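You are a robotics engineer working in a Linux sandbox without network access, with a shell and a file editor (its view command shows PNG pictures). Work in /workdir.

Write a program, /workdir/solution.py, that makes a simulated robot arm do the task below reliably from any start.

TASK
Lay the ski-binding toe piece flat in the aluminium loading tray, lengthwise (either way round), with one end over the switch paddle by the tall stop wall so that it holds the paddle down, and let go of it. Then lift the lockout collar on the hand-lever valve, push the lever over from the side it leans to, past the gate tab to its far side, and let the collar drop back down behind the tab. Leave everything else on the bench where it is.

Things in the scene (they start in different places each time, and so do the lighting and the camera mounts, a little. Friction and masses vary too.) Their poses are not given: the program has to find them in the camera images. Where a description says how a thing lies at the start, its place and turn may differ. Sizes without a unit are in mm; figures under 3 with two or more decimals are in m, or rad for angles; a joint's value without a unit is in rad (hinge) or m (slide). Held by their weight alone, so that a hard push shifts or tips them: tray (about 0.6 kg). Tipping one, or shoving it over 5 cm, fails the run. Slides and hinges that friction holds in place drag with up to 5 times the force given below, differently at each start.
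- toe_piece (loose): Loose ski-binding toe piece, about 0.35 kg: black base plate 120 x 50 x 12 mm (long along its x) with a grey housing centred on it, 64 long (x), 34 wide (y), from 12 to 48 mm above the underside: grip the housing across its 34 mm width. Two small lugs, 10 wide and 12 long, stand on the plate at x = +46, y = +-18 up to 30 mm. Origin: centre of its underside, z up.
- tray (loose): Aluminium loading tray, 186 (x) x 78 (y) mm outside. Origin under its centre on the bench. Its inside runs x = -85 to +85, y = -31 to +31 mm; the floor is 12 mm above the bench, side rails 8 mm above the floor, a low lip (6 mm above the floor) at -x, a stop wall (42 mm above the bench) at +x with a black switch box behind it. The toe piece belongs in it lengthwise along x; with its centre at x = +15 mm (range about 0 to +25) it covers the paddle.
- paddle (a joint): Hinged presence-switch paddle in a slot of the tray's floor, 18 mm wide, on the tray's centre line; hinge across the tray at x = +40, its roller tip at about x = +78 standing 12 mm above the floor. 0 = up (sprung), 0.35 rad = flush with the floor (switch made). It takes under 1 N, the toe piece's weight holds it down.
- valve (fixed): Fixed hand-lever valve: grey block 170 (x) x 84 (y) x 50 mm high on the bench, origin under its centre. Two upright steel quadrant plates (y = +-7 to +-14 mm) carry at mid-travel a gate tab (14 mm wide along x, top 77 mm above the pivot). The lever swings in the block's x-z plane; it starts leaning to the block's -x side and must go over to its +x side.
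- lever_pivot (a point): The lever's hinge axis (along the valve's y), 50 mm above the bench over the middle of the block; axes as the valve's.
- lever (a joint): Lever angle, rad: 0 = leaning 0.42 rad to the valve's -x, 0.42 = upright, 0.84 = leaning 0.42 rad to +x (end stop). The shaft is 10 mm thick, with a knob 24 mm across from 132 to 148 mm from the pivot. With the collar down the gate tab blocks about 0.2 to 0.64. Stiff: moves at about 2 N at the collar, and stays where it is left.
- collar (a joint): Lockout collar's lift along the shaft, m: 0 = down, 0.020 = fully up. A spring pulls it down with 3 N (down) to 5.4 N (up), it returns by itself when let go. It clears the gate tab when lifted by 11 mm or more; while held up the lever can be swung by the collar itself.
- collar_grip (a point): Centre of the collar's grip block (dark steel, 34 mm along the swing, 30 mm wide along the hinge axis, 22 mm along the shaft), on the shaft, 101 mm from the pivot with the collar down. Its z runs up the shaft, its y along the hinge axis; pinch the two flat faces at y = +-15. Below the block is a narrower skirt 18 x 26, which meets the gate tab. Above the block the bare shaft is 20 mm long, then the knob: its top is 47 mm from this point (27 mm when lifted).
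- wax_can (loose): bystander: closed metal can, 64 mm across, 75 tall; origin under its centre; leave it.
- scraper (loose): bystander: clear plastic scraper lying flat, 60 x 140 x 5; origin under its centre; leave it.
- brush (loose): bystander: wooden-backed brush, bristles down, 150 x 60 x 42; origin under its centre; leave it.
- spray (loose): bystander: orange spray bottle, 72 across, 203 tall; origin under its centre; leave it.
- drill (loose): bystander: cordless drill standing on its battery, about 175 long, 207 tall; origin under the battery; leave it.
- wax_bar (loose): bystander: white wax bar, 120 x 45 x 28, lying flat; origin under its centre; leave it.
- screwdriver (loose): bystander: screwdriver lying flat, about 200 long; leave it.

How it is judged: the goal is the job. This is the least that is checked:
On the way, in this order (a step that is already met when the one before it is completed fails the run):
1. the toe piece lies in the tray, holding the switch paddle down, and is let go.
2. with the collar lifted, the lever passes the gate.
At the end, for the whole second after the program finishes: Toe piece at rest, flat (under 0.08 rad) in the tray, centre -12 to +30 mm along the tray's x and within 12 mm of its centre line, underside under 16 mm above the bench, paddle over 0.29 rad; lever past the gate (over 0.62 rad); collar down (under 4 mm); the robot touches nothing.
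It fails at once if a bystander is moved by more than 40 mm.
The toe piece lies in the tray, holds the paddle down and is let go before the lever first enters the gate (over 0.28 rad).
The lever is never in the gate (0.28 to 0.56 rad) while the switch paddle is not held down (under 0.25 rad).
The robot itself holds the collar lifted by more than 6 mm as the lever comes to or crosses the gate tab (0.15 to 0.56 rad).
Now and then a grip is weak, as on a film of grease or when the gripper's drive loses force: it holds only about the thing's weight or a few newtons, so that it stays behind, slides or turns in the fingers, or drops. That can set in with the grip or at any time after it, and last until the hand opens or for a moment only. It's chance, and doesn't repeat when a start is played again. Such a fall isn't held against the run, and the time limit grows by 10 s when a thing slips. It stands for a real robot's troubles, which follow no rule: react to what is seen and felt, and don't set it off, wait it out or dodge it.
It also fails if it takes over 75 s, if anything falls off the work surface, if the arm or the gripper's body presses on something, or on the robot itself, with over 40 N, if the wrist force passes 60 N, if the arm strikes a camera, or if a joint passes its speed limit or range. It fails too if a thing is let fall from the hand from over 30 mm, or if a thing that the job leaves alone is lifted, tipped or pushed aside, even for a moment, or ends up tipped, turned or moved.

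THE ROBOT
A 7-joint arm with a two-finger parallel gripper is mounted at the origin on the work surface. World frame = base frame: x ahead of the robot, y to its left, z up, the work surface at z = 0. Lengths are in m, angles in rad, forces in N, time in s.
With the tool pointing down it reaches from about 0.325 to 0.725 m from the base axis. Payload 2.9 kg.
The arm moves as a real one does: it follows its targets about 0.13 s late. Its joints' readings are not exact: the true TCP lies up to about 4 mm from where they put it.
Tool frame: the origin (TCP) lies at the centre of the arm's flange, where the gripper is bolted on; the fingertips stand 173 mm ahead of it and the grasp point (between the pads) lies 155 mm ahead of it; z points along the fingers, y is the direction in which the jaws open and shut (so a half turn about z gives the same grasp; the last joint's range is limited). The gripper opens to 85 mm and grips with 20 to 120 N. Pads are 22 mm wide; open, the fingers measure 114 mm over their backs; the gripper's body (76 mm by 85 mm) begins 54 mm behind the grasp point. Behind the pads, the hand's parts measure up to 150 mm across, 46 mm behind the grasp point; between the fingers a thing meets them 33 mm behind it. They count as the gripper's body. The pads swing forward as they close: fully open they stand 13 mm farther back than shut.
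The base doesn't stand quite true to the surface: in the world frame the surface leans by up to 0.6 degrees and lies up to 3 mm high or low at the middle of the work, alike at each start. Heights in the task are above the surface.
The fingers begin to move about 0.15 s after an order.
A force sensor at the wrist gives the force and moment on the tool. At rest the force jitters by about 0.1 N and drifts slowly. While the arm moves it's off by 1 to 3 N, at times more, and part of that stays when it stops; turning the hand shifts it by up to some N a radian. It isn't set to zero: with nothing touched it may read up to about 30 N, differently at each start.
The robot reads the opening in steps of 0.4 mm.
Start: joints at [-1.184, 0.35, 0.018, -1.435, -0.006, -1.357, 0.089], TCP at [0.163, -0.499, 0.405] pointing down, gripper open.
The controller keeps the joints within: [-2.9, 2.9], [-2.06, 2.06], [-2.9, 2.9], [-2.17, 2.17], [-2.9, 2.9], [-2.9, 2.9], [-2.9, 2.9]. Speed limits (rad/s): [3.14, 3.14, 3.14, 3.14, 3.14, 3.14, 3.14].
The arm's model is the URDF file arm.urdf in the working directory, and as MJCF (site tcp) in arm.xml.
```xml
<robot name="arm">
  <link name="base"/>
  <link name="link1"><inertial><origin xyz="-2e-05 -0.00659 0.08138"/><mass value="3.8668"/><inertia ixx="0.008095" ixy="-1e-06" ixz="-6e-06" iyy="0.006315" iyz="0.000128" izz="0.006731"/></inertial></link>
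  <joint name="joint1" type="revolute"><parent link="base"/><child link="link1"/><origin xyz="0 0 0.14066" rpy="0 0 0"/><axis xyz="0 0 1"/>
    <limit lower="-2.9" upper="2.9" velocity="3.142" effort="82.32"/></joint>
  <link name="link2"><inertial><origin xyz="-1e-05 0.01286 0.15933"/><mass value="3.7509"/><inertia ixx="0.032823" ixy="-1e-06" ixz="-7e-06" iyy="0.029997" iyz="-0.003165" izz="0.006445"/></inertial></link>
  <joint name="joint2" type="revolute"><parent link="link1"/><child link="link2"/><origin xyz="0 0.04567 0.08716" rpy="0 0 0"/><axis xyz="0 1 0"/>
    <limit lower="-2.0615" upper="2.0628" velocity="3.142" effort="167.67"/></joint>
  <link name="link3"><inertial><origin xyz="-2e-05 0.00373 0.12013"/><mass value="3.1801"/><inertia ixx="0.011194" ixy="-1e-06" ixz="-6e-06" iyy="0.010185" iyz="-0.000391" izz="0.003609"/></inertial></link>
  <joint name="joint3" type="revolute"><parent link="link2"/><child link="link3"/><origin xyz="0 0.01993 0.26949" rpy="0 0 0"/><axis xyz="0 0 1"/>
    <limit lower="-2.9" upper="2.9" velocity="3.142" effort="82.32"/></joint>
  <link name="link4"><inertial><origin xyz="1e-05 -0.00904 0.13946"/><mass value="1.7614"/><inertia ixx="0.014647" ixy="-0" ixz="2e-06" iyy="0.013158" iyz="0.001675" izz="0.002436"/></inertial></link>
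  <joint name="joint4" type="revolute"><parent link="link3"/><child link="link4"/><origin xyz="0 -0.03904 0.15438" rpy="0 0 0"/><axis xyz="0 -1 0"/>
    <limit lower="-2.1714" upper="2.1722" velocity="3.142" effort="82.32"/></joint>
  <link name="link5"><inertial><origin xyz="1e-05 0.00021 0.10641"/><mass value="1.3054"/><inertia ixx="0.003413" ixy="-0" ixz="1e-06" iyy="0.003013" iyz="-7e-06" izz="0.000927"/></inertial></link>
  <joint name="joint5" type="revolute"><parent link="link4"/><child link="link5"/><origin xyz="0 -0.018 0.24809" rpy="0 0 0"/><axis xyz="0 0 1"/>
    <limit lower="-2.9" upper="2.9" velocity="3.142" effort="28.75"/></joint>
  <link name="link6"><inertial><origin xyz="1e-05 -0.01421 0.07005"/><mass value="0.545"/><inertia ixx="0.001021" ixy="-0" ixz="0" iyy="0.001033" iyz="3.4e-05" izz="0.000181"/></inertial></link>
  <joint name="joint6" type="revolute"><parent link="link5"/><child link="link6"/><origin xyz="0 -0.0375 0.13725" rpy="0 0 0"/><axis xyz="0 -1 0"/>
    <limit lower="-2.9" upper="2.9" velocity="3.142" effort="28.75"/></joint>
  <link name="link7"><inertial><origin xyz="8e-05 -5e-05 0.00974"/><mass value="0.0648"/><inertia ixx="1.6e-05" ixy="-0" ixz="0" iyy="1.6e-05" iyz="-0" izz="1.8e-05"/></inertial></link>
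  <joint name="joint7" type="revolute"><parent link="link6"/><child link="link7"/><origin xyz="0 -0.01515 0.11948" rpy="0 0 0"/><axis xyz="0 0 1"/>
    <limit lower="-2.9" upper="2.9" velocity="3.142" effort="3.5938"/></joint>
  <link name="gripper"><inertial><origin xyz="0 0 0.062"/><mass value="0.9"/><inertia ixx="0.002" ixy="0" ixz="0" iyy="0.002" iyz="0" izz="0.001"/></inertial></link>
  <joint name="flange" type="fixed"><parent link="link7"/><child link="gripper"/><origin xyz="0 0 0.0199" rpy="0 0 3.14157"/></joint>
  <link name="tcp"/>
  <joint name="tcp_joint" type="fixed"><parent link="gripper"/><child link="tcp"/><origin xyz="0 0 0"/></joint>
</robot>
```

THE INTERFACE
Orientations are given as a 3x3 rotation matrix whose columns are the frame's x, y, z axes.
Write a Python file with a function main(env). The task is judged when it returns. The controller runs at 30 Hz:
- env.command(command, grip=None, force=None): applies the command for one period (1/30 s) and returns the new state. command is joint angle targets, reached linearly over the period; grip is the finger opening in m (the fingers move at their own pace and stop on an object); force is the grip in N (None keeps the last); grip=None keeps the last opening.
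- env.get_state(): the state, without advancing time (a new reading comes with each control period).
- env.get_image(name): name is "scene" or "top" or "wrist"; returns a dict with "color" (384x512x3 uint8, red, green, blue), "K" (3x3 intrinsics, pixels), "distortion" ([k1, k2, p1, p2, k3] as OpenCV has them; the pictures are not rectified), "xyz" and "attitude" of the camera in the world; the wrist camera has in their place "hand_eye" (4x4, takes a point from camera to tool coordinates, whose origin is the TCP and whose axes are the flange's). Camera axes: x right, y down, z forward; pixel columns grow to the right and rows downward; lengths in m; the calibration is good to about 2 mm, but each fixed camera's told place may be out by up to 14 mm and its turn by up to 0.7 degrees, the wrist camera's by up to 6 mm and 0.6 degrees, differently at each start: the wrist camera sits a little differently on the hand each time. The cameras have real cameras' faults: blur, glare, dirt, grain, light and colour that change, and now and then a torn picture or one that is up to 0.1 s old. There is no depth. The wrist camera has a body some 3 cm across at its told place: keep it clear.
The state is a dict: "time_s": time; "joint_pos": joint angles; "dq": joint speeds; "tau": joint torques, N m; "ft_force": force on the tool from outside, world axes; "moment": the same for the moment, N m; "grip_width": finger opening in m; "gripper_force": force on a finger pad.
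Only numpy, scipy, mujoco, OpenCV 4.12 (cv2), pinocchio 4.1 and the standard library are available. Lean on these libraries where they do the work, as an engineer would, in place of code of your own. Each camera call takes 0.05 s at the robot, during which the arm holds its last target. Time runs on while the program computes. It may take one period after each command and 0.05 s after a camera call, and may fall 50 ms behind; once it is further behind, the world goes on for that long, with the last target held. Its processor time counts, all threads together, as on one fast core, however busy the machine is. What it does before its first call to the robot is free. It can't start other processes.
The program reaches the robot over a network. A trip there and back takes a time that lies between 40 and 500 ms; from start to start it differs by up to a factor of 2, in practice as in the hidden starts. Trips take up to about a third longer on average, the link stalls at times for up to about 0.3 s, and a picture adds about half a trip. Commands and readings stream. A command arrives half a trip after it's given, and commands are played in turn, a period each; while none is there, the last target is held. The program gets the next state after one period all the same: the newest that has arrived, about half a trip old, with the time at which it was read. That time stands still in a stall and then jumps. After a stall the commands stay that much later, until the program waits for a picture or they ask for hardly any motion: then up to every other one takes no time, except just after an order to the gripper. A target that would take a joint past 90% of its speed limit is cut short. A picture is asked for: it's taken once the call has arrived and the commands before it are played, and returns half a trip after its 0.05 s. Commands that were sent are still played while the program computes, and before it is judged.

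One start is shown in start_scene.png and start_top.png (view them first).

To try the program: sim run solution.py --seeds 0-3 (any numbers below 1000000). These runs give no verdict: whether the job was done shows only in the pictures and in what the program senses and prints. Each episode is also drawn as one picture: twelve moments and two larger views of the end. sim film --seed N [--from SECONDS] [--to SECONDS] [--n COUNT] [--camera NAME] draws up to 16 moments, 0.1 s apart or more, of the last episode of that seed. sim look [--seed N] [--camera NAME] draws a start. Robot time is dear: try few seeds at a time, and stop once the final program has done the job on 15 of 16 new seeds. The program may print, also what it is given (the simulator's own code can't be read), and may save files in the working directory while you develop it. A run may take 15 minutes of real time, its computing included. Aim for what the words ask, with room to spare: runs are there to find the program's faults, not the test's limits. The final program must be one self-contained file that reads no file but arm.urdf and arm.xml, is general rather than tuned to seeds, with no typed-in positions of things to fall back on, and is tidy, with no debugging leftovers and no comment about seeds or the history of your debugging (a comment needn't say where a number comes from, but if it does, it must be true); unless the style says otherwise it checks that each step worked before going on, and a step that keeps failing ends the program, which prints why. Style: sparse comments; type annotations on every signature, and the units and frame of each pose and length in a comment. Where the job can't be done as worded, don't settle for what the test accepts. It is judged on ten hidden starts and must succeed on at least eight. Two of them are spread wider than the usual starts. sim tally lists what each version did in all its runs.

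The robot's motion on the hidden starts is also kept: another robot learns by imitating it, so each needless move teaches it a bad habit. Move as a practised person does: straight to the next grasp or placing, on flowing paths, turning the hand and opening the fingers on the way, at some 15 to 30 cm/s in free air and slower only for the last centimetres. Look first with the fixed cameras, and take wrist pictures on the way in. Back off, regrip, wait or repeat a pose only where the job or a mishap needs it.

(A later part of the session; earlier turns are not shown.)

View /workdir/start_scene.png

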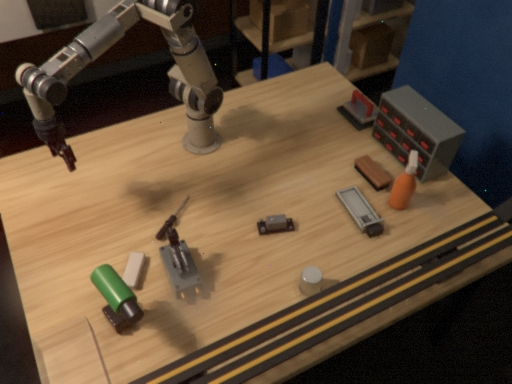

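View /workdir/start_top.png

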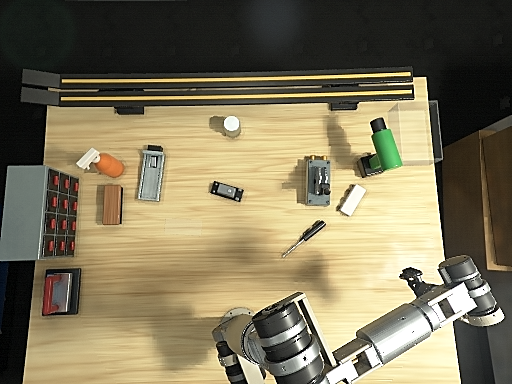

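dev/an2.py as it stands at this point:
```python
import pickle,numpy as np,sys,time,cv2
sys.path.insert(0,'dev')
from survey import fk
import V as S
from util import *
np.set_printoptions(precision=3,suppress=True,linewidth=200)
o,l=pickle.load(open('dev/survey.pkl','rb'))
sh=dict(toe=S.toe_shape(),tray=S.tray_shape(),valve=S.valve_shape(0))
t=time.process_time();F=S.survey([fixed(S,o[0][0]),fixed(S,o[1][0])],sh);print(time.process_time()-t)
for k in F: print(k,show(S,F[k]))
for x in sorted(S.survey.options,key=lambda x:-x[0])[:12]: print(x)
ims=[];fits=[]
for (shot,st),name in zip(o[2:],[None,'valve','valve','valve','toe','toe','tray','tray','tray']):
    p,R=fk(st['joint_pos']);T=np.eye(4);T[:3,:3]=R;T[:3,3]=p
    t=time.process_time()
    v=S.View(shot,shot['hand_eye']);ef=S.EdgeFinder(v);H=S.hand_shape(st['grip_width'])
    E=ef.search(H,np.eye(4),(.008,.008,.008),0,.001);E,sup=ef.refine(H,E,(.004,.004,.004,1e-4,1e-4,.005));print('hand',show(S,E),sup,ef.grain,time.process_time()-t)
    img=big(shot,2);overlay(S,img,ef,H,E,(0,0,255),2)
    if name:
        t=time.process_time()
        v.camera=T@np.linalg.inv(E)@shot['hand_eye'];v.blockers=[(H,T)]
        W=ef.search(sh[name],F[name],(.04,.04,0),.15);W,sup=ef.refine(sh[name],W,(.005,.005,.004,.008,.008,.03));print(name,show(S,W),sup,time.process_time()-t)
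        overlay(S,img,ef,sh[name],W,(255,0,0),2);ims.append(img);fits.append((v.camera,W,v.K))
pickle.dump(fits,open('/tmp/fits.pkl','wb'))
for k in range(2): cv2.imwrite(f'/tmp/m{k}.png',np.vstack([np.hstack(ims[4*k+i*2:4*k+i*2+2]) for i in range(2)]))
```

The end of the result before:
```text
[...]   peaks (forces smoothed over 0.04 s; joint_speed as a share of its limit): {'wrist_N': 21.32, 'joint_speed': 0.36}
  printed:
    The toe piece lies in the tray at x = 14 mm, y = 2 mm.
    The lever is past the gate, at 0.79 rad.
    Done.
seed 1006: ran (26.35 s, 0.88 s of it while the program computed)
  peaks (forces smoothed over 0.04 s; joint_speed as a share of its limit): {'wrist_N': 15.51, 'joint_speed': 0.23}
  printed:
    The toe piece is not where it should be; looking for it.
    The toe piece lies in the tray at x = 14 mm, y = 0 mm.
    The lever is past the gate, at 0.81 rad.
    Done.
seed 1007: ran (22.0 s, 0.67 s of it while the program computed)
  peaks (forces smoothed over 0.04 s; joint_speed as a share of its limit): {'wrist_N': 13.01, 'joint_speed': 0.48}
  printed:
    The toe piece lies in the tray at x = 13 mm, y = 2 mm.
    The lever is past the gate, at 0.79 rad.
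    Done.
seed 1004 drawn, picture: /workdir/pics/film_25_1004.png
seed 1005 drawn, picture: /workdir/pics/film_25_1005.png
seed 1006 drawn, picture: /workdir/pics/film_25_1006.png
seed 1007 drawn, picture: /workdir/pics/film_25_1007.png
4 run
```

```bash
cd /workdir; sim run solution.py --seeds 1008-1011 | grep -v drawn;  sim run solution.py --seeds 1012-1015 | grep -v drawn
python - <<'E'
import cv2,glob,numpy as np
t=[]
for s in range(1000,1016):
    a=cv2.imread(glob.glob(f'pics/film_*_{s}.png')[0])[675:]
    w=a[60:400,170:410].copy();cv2.putText(w,str(s),(2,20),0,.7,(0,0,255),2)
    t.append(np.hstack([w,cv2.resize(a[95:285,700:1080],(680,340),interpolation=cv2.INTER_CUBIC)]))
for k in range(2): cv2.imwrite(f'/tmp/m{k}.png',np.vstack([np.hstack(t[8*k+2*i:8*k+2*i+2]) for i in range(4)]))
E
sim film --seed 1006 --from 5.5 --to 11.5 --n 16 --camera wrist
```

View /tmp/m0.png

View /tmp/m1.png

```text
seed 1008: ran (20.41 s, 0.57 s of it while the program computed)
  peaks (forces smoothed over 0.04 s; joint_speed as a share of its limit): {'wrist_N': 12.04, 'joint_speed': 0.55}
  printed:
    The toe piece lies in the tray at x = 15 mm, y = 1 mm.
    The lever is past the gate, at 0.79 rad.
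    Done.
seed 1009: ran (19.63 s, 0.48 s of it while the program computed)
  peaks (forces smoothed over 0.04 s; joint_speed as a share of its limit): {'wrist_N': 21.55, 'joint_speed': 0.59}
  printed:
    The toe piece lies in the tray at x = 12 mm, y = 2 mm.
    The lever is past the gate, at 0.82 rad.
    Done.
seed 1010: ran (20.22 s, 0.53 s of it while the program computed)
  peaks (forces smoothed over 0.04 s; joint_speed as a share of its limit): {'wrist_N': 13.45, 'joint_speed': 0.32}
  printed:
    The toe piece lies in the tray at x = 12 mm, y = -1 mm.
    The lever is past the gate, at 0.78 rad.
    Done.
seed 1011: ran (20.28 s, 0.65 s of it while the program computed)
  peaks (forces smoothed over 0.04 s; joint_speed as a share of its limit): {'wrist_N': 13.38, 'joint_speed': 0.6}
  printed:
    The toe piece lies in the tray at x = 13 mm, y = -1 mm.
    The lever is past the gate, at 0.81 rad.
    Done.
4 run
seed 1012: ran (20.5 s, 0.75 s of it while the program computed)
  peaks (forces smoothed over 0.04 s; joint_speed as a share of its limit): {'wrist_N': 11.49, 'joint_speed': 0.22}
  printed:
    The toe piece lies in the tray at x = 13 mm, y = 0 mm.
    The lever is past the gate, at 0.79 rad.
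    Done.
seed 1013: ran (20.28 s, 0.52 s of it while the program computed)
  peaks (forces smoothed over 0.04 s; joint_speed as a share of its limit): {'wrist_N': 9.12, 'joint_speed': 0.2}
  printed:
    The toe piece lies in the tray at x = 14 mm, y = -0 mm.
    The lever is past the gate, at 0.82 rad.
    Done.
seed 1014: ran (20.65 s, 0.61 s of it while the program computed)
  peaks (forces smoothed over 0.04 s; joint_speed as a share of its limit): {'wrist_N': 12.57, 'joint_speed': 0.63}
  printed:
    The toe piece lies in the tray at x = 14 mm, y = 0 mm.
    The lever is past the gate, at 0.82 rad.
    Done.
seed 1015: ran (24.72 s, 0.68 s of it while the program computed)
  peaks (forces smoothed over 0.04 s; joint_speed as a share of its limit): {'wrist_N': 29.56, 'joint_speed': 0.57}
  printed:
    The toe piece landed too high; lifting it to look again.
    The toe piece lies in the tray at x = 14 mm, y = 1 mm.
    The lever is past the gate, at 0.81 rad.
    Done.
4 run
picture: /workdir/pics/part_1_1006.png
```

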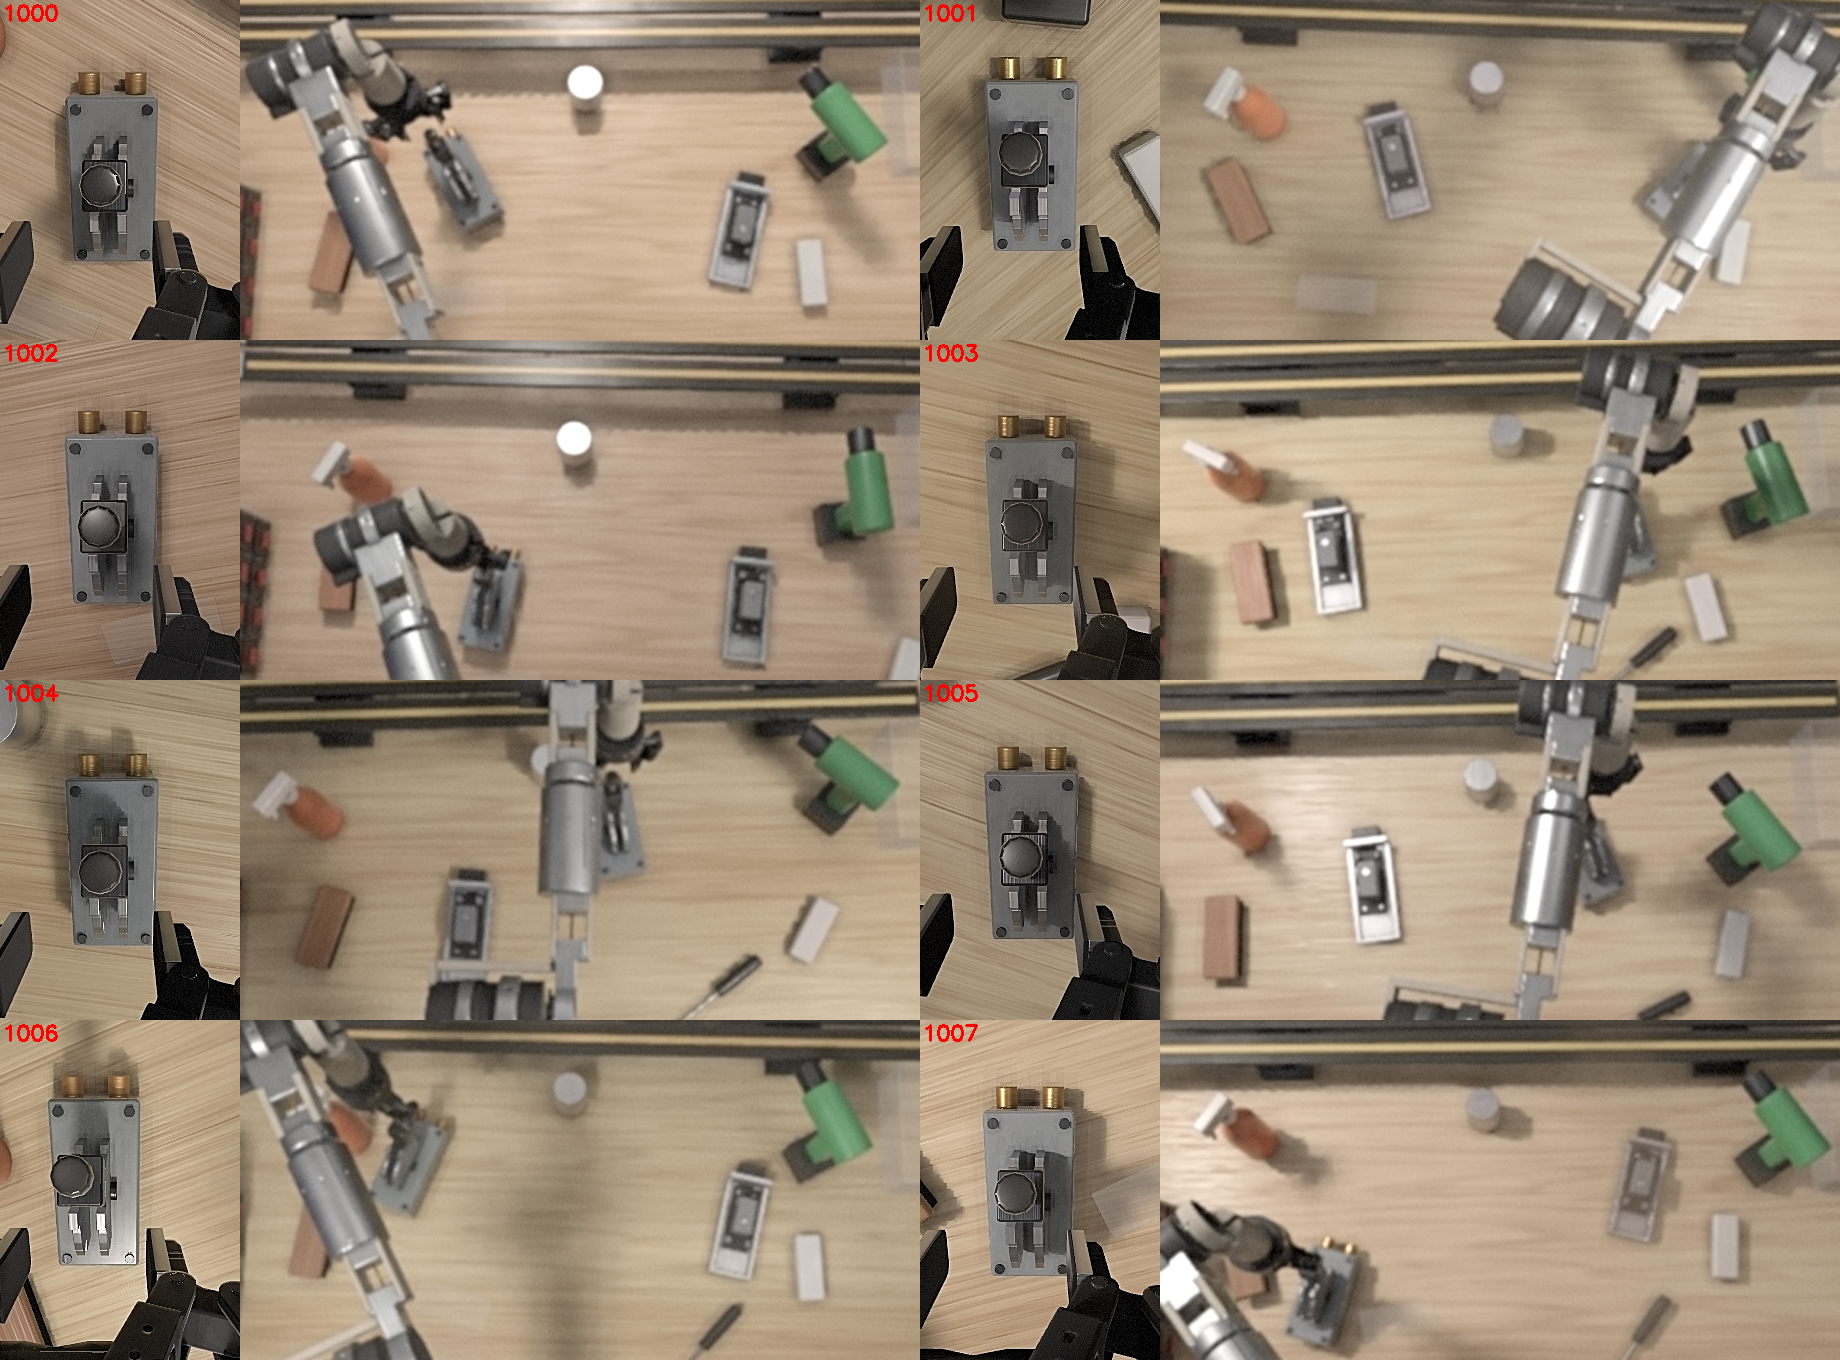

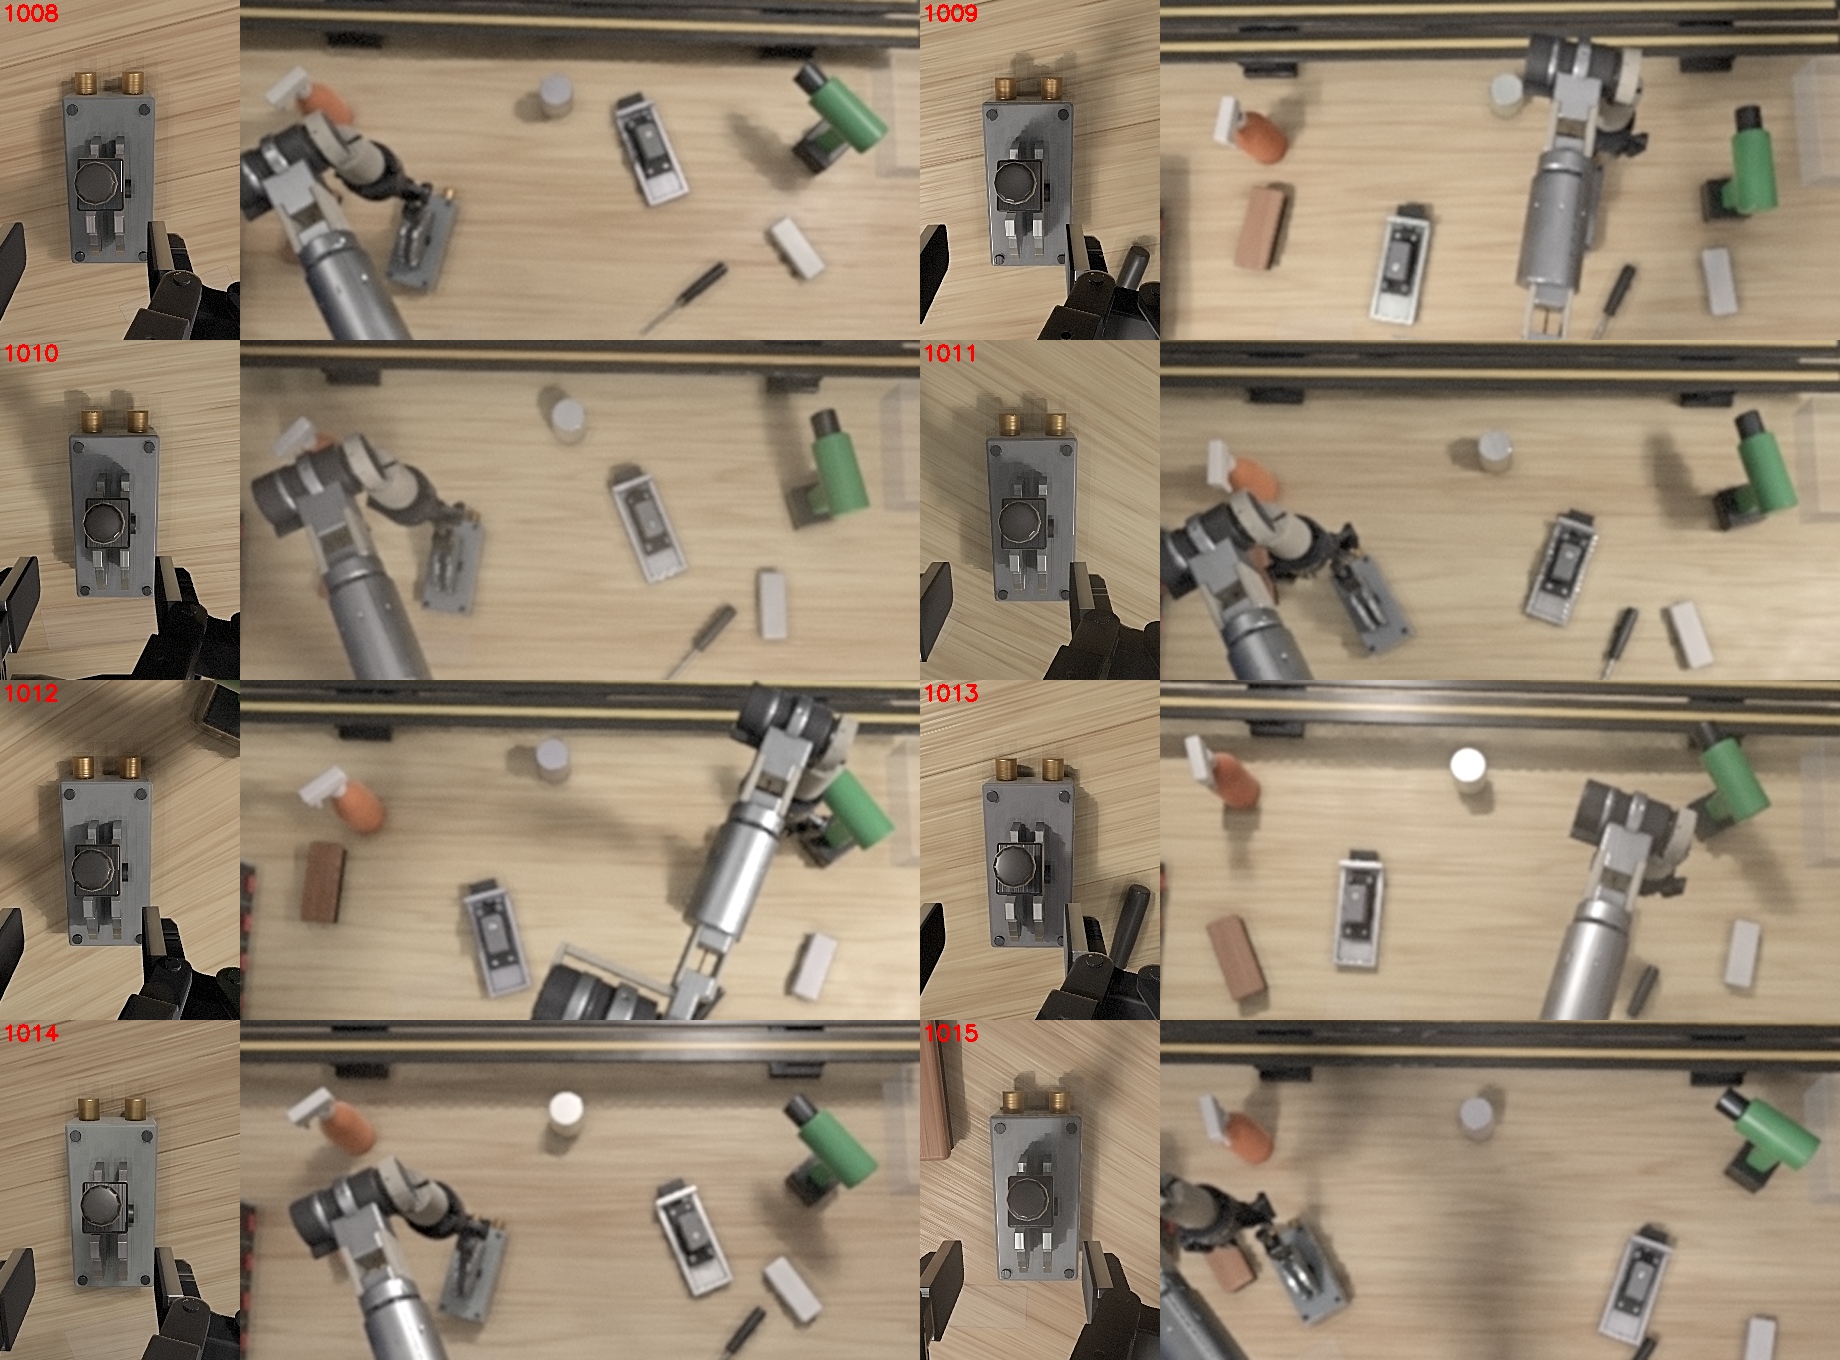

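```bash
cd /workdir; sim film --seed 1015 --from 5.5 --to 14.5 --n 16 --camera wrist; sim tally solution.py
```

View /workdir/pics/part_1_1006.png

```text
picture: /workdir/pics/part_2_1015.png
version 1, dev/probe.py: 1 runs, on seeds 0; peak wrist force 0 N, highest fall 0 mm, largest shift of a thing to be left alone 0 mm
version 2, dev/survey.py: 1 runs, on seeds 0; peak wrist force 3 N, highest fall 0 mm, largest shift of a thing to be left alone 0 mm
version 3, dev/trial.py: 1 runs, on seeds 0; peak wrist force 14 N, highest fall 0 mm, largest shift of a thing to be left alone 0 mm
version 4, dev/trial.py: 4 runs, on seeds 1-4; peak wrist force 18 N, highest fall 0 mm, largest shift of a thing to be left alone 0 mm
version 5, dev/trial.py: 4 runs, on seeds 5-7,11; peak wrist force 18 N, highest fall 0 mm, largest shift of a thing to be left alone 0 mm
version 6, dev/trial.py: 4 runs, on seeds 11-14; peak wrist force 17 N, highest fall 0 mm, largest shift of a thing to be left alone 0 mm
version 7, dev/faulty.py: 1 runs, on seeds 15; peak wrist force 10 N, highest fall 67 mm, largest shift of a thing to be left alone 0 mm
version 8, dev/faulty.py: 1 runs, on seeds 17; peak wrist force 12 N, highest fall 56 mm, largest shift of a thing to be left alone 0 mm
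version 9, solution.py as it stands: 16 runs, on seeds 1000-1015; peak wrist force 30 N, highest fall 0 mm, largest shift of a thing to be left alone 0 mm
```

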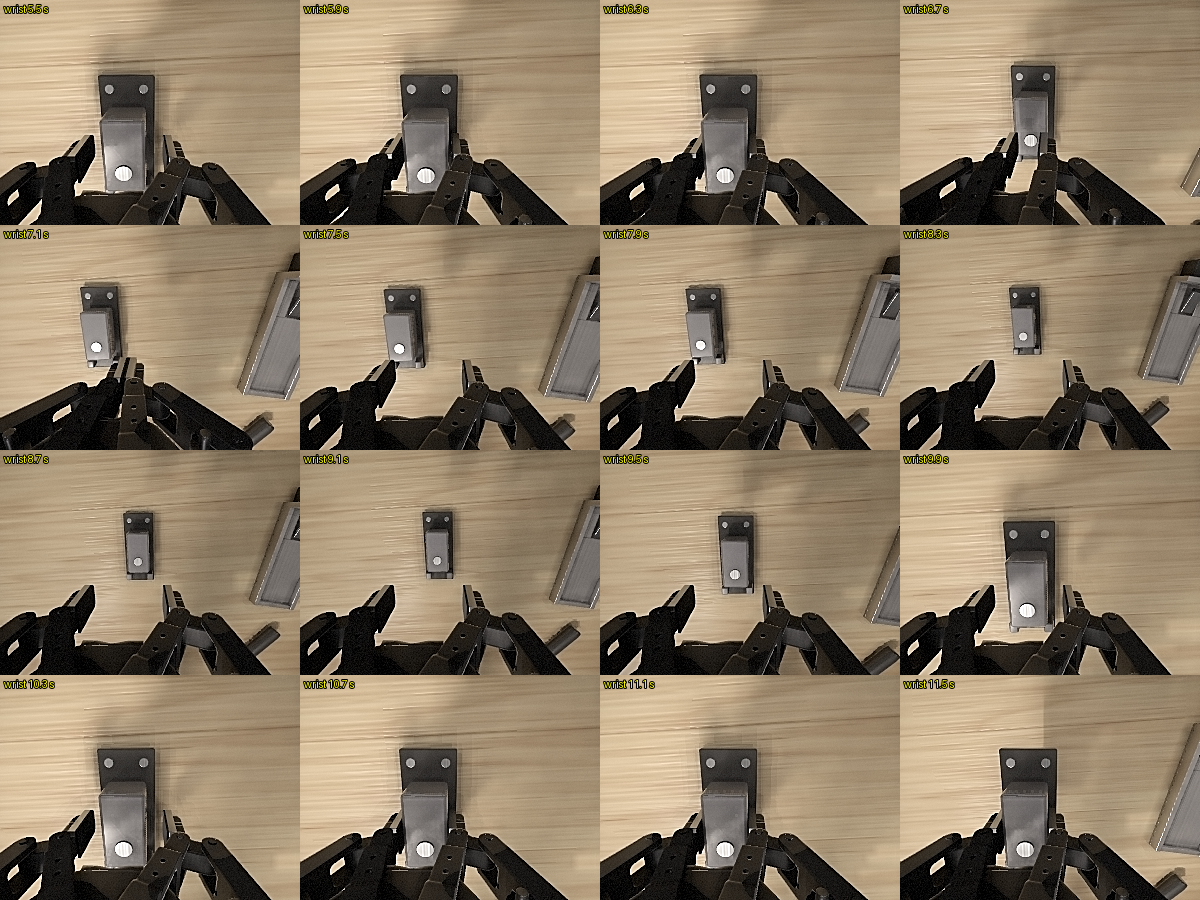

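View /workdir/pics/part_2_1015.png

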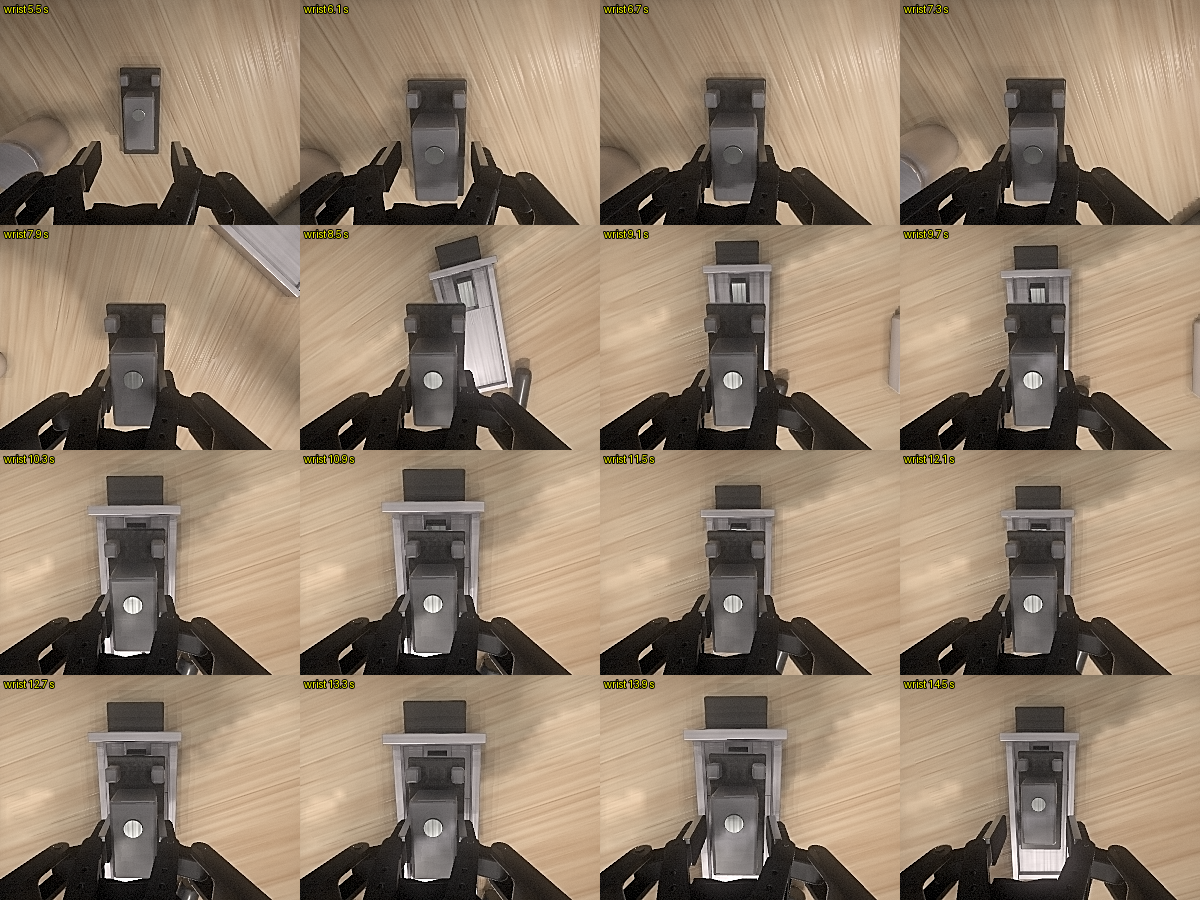

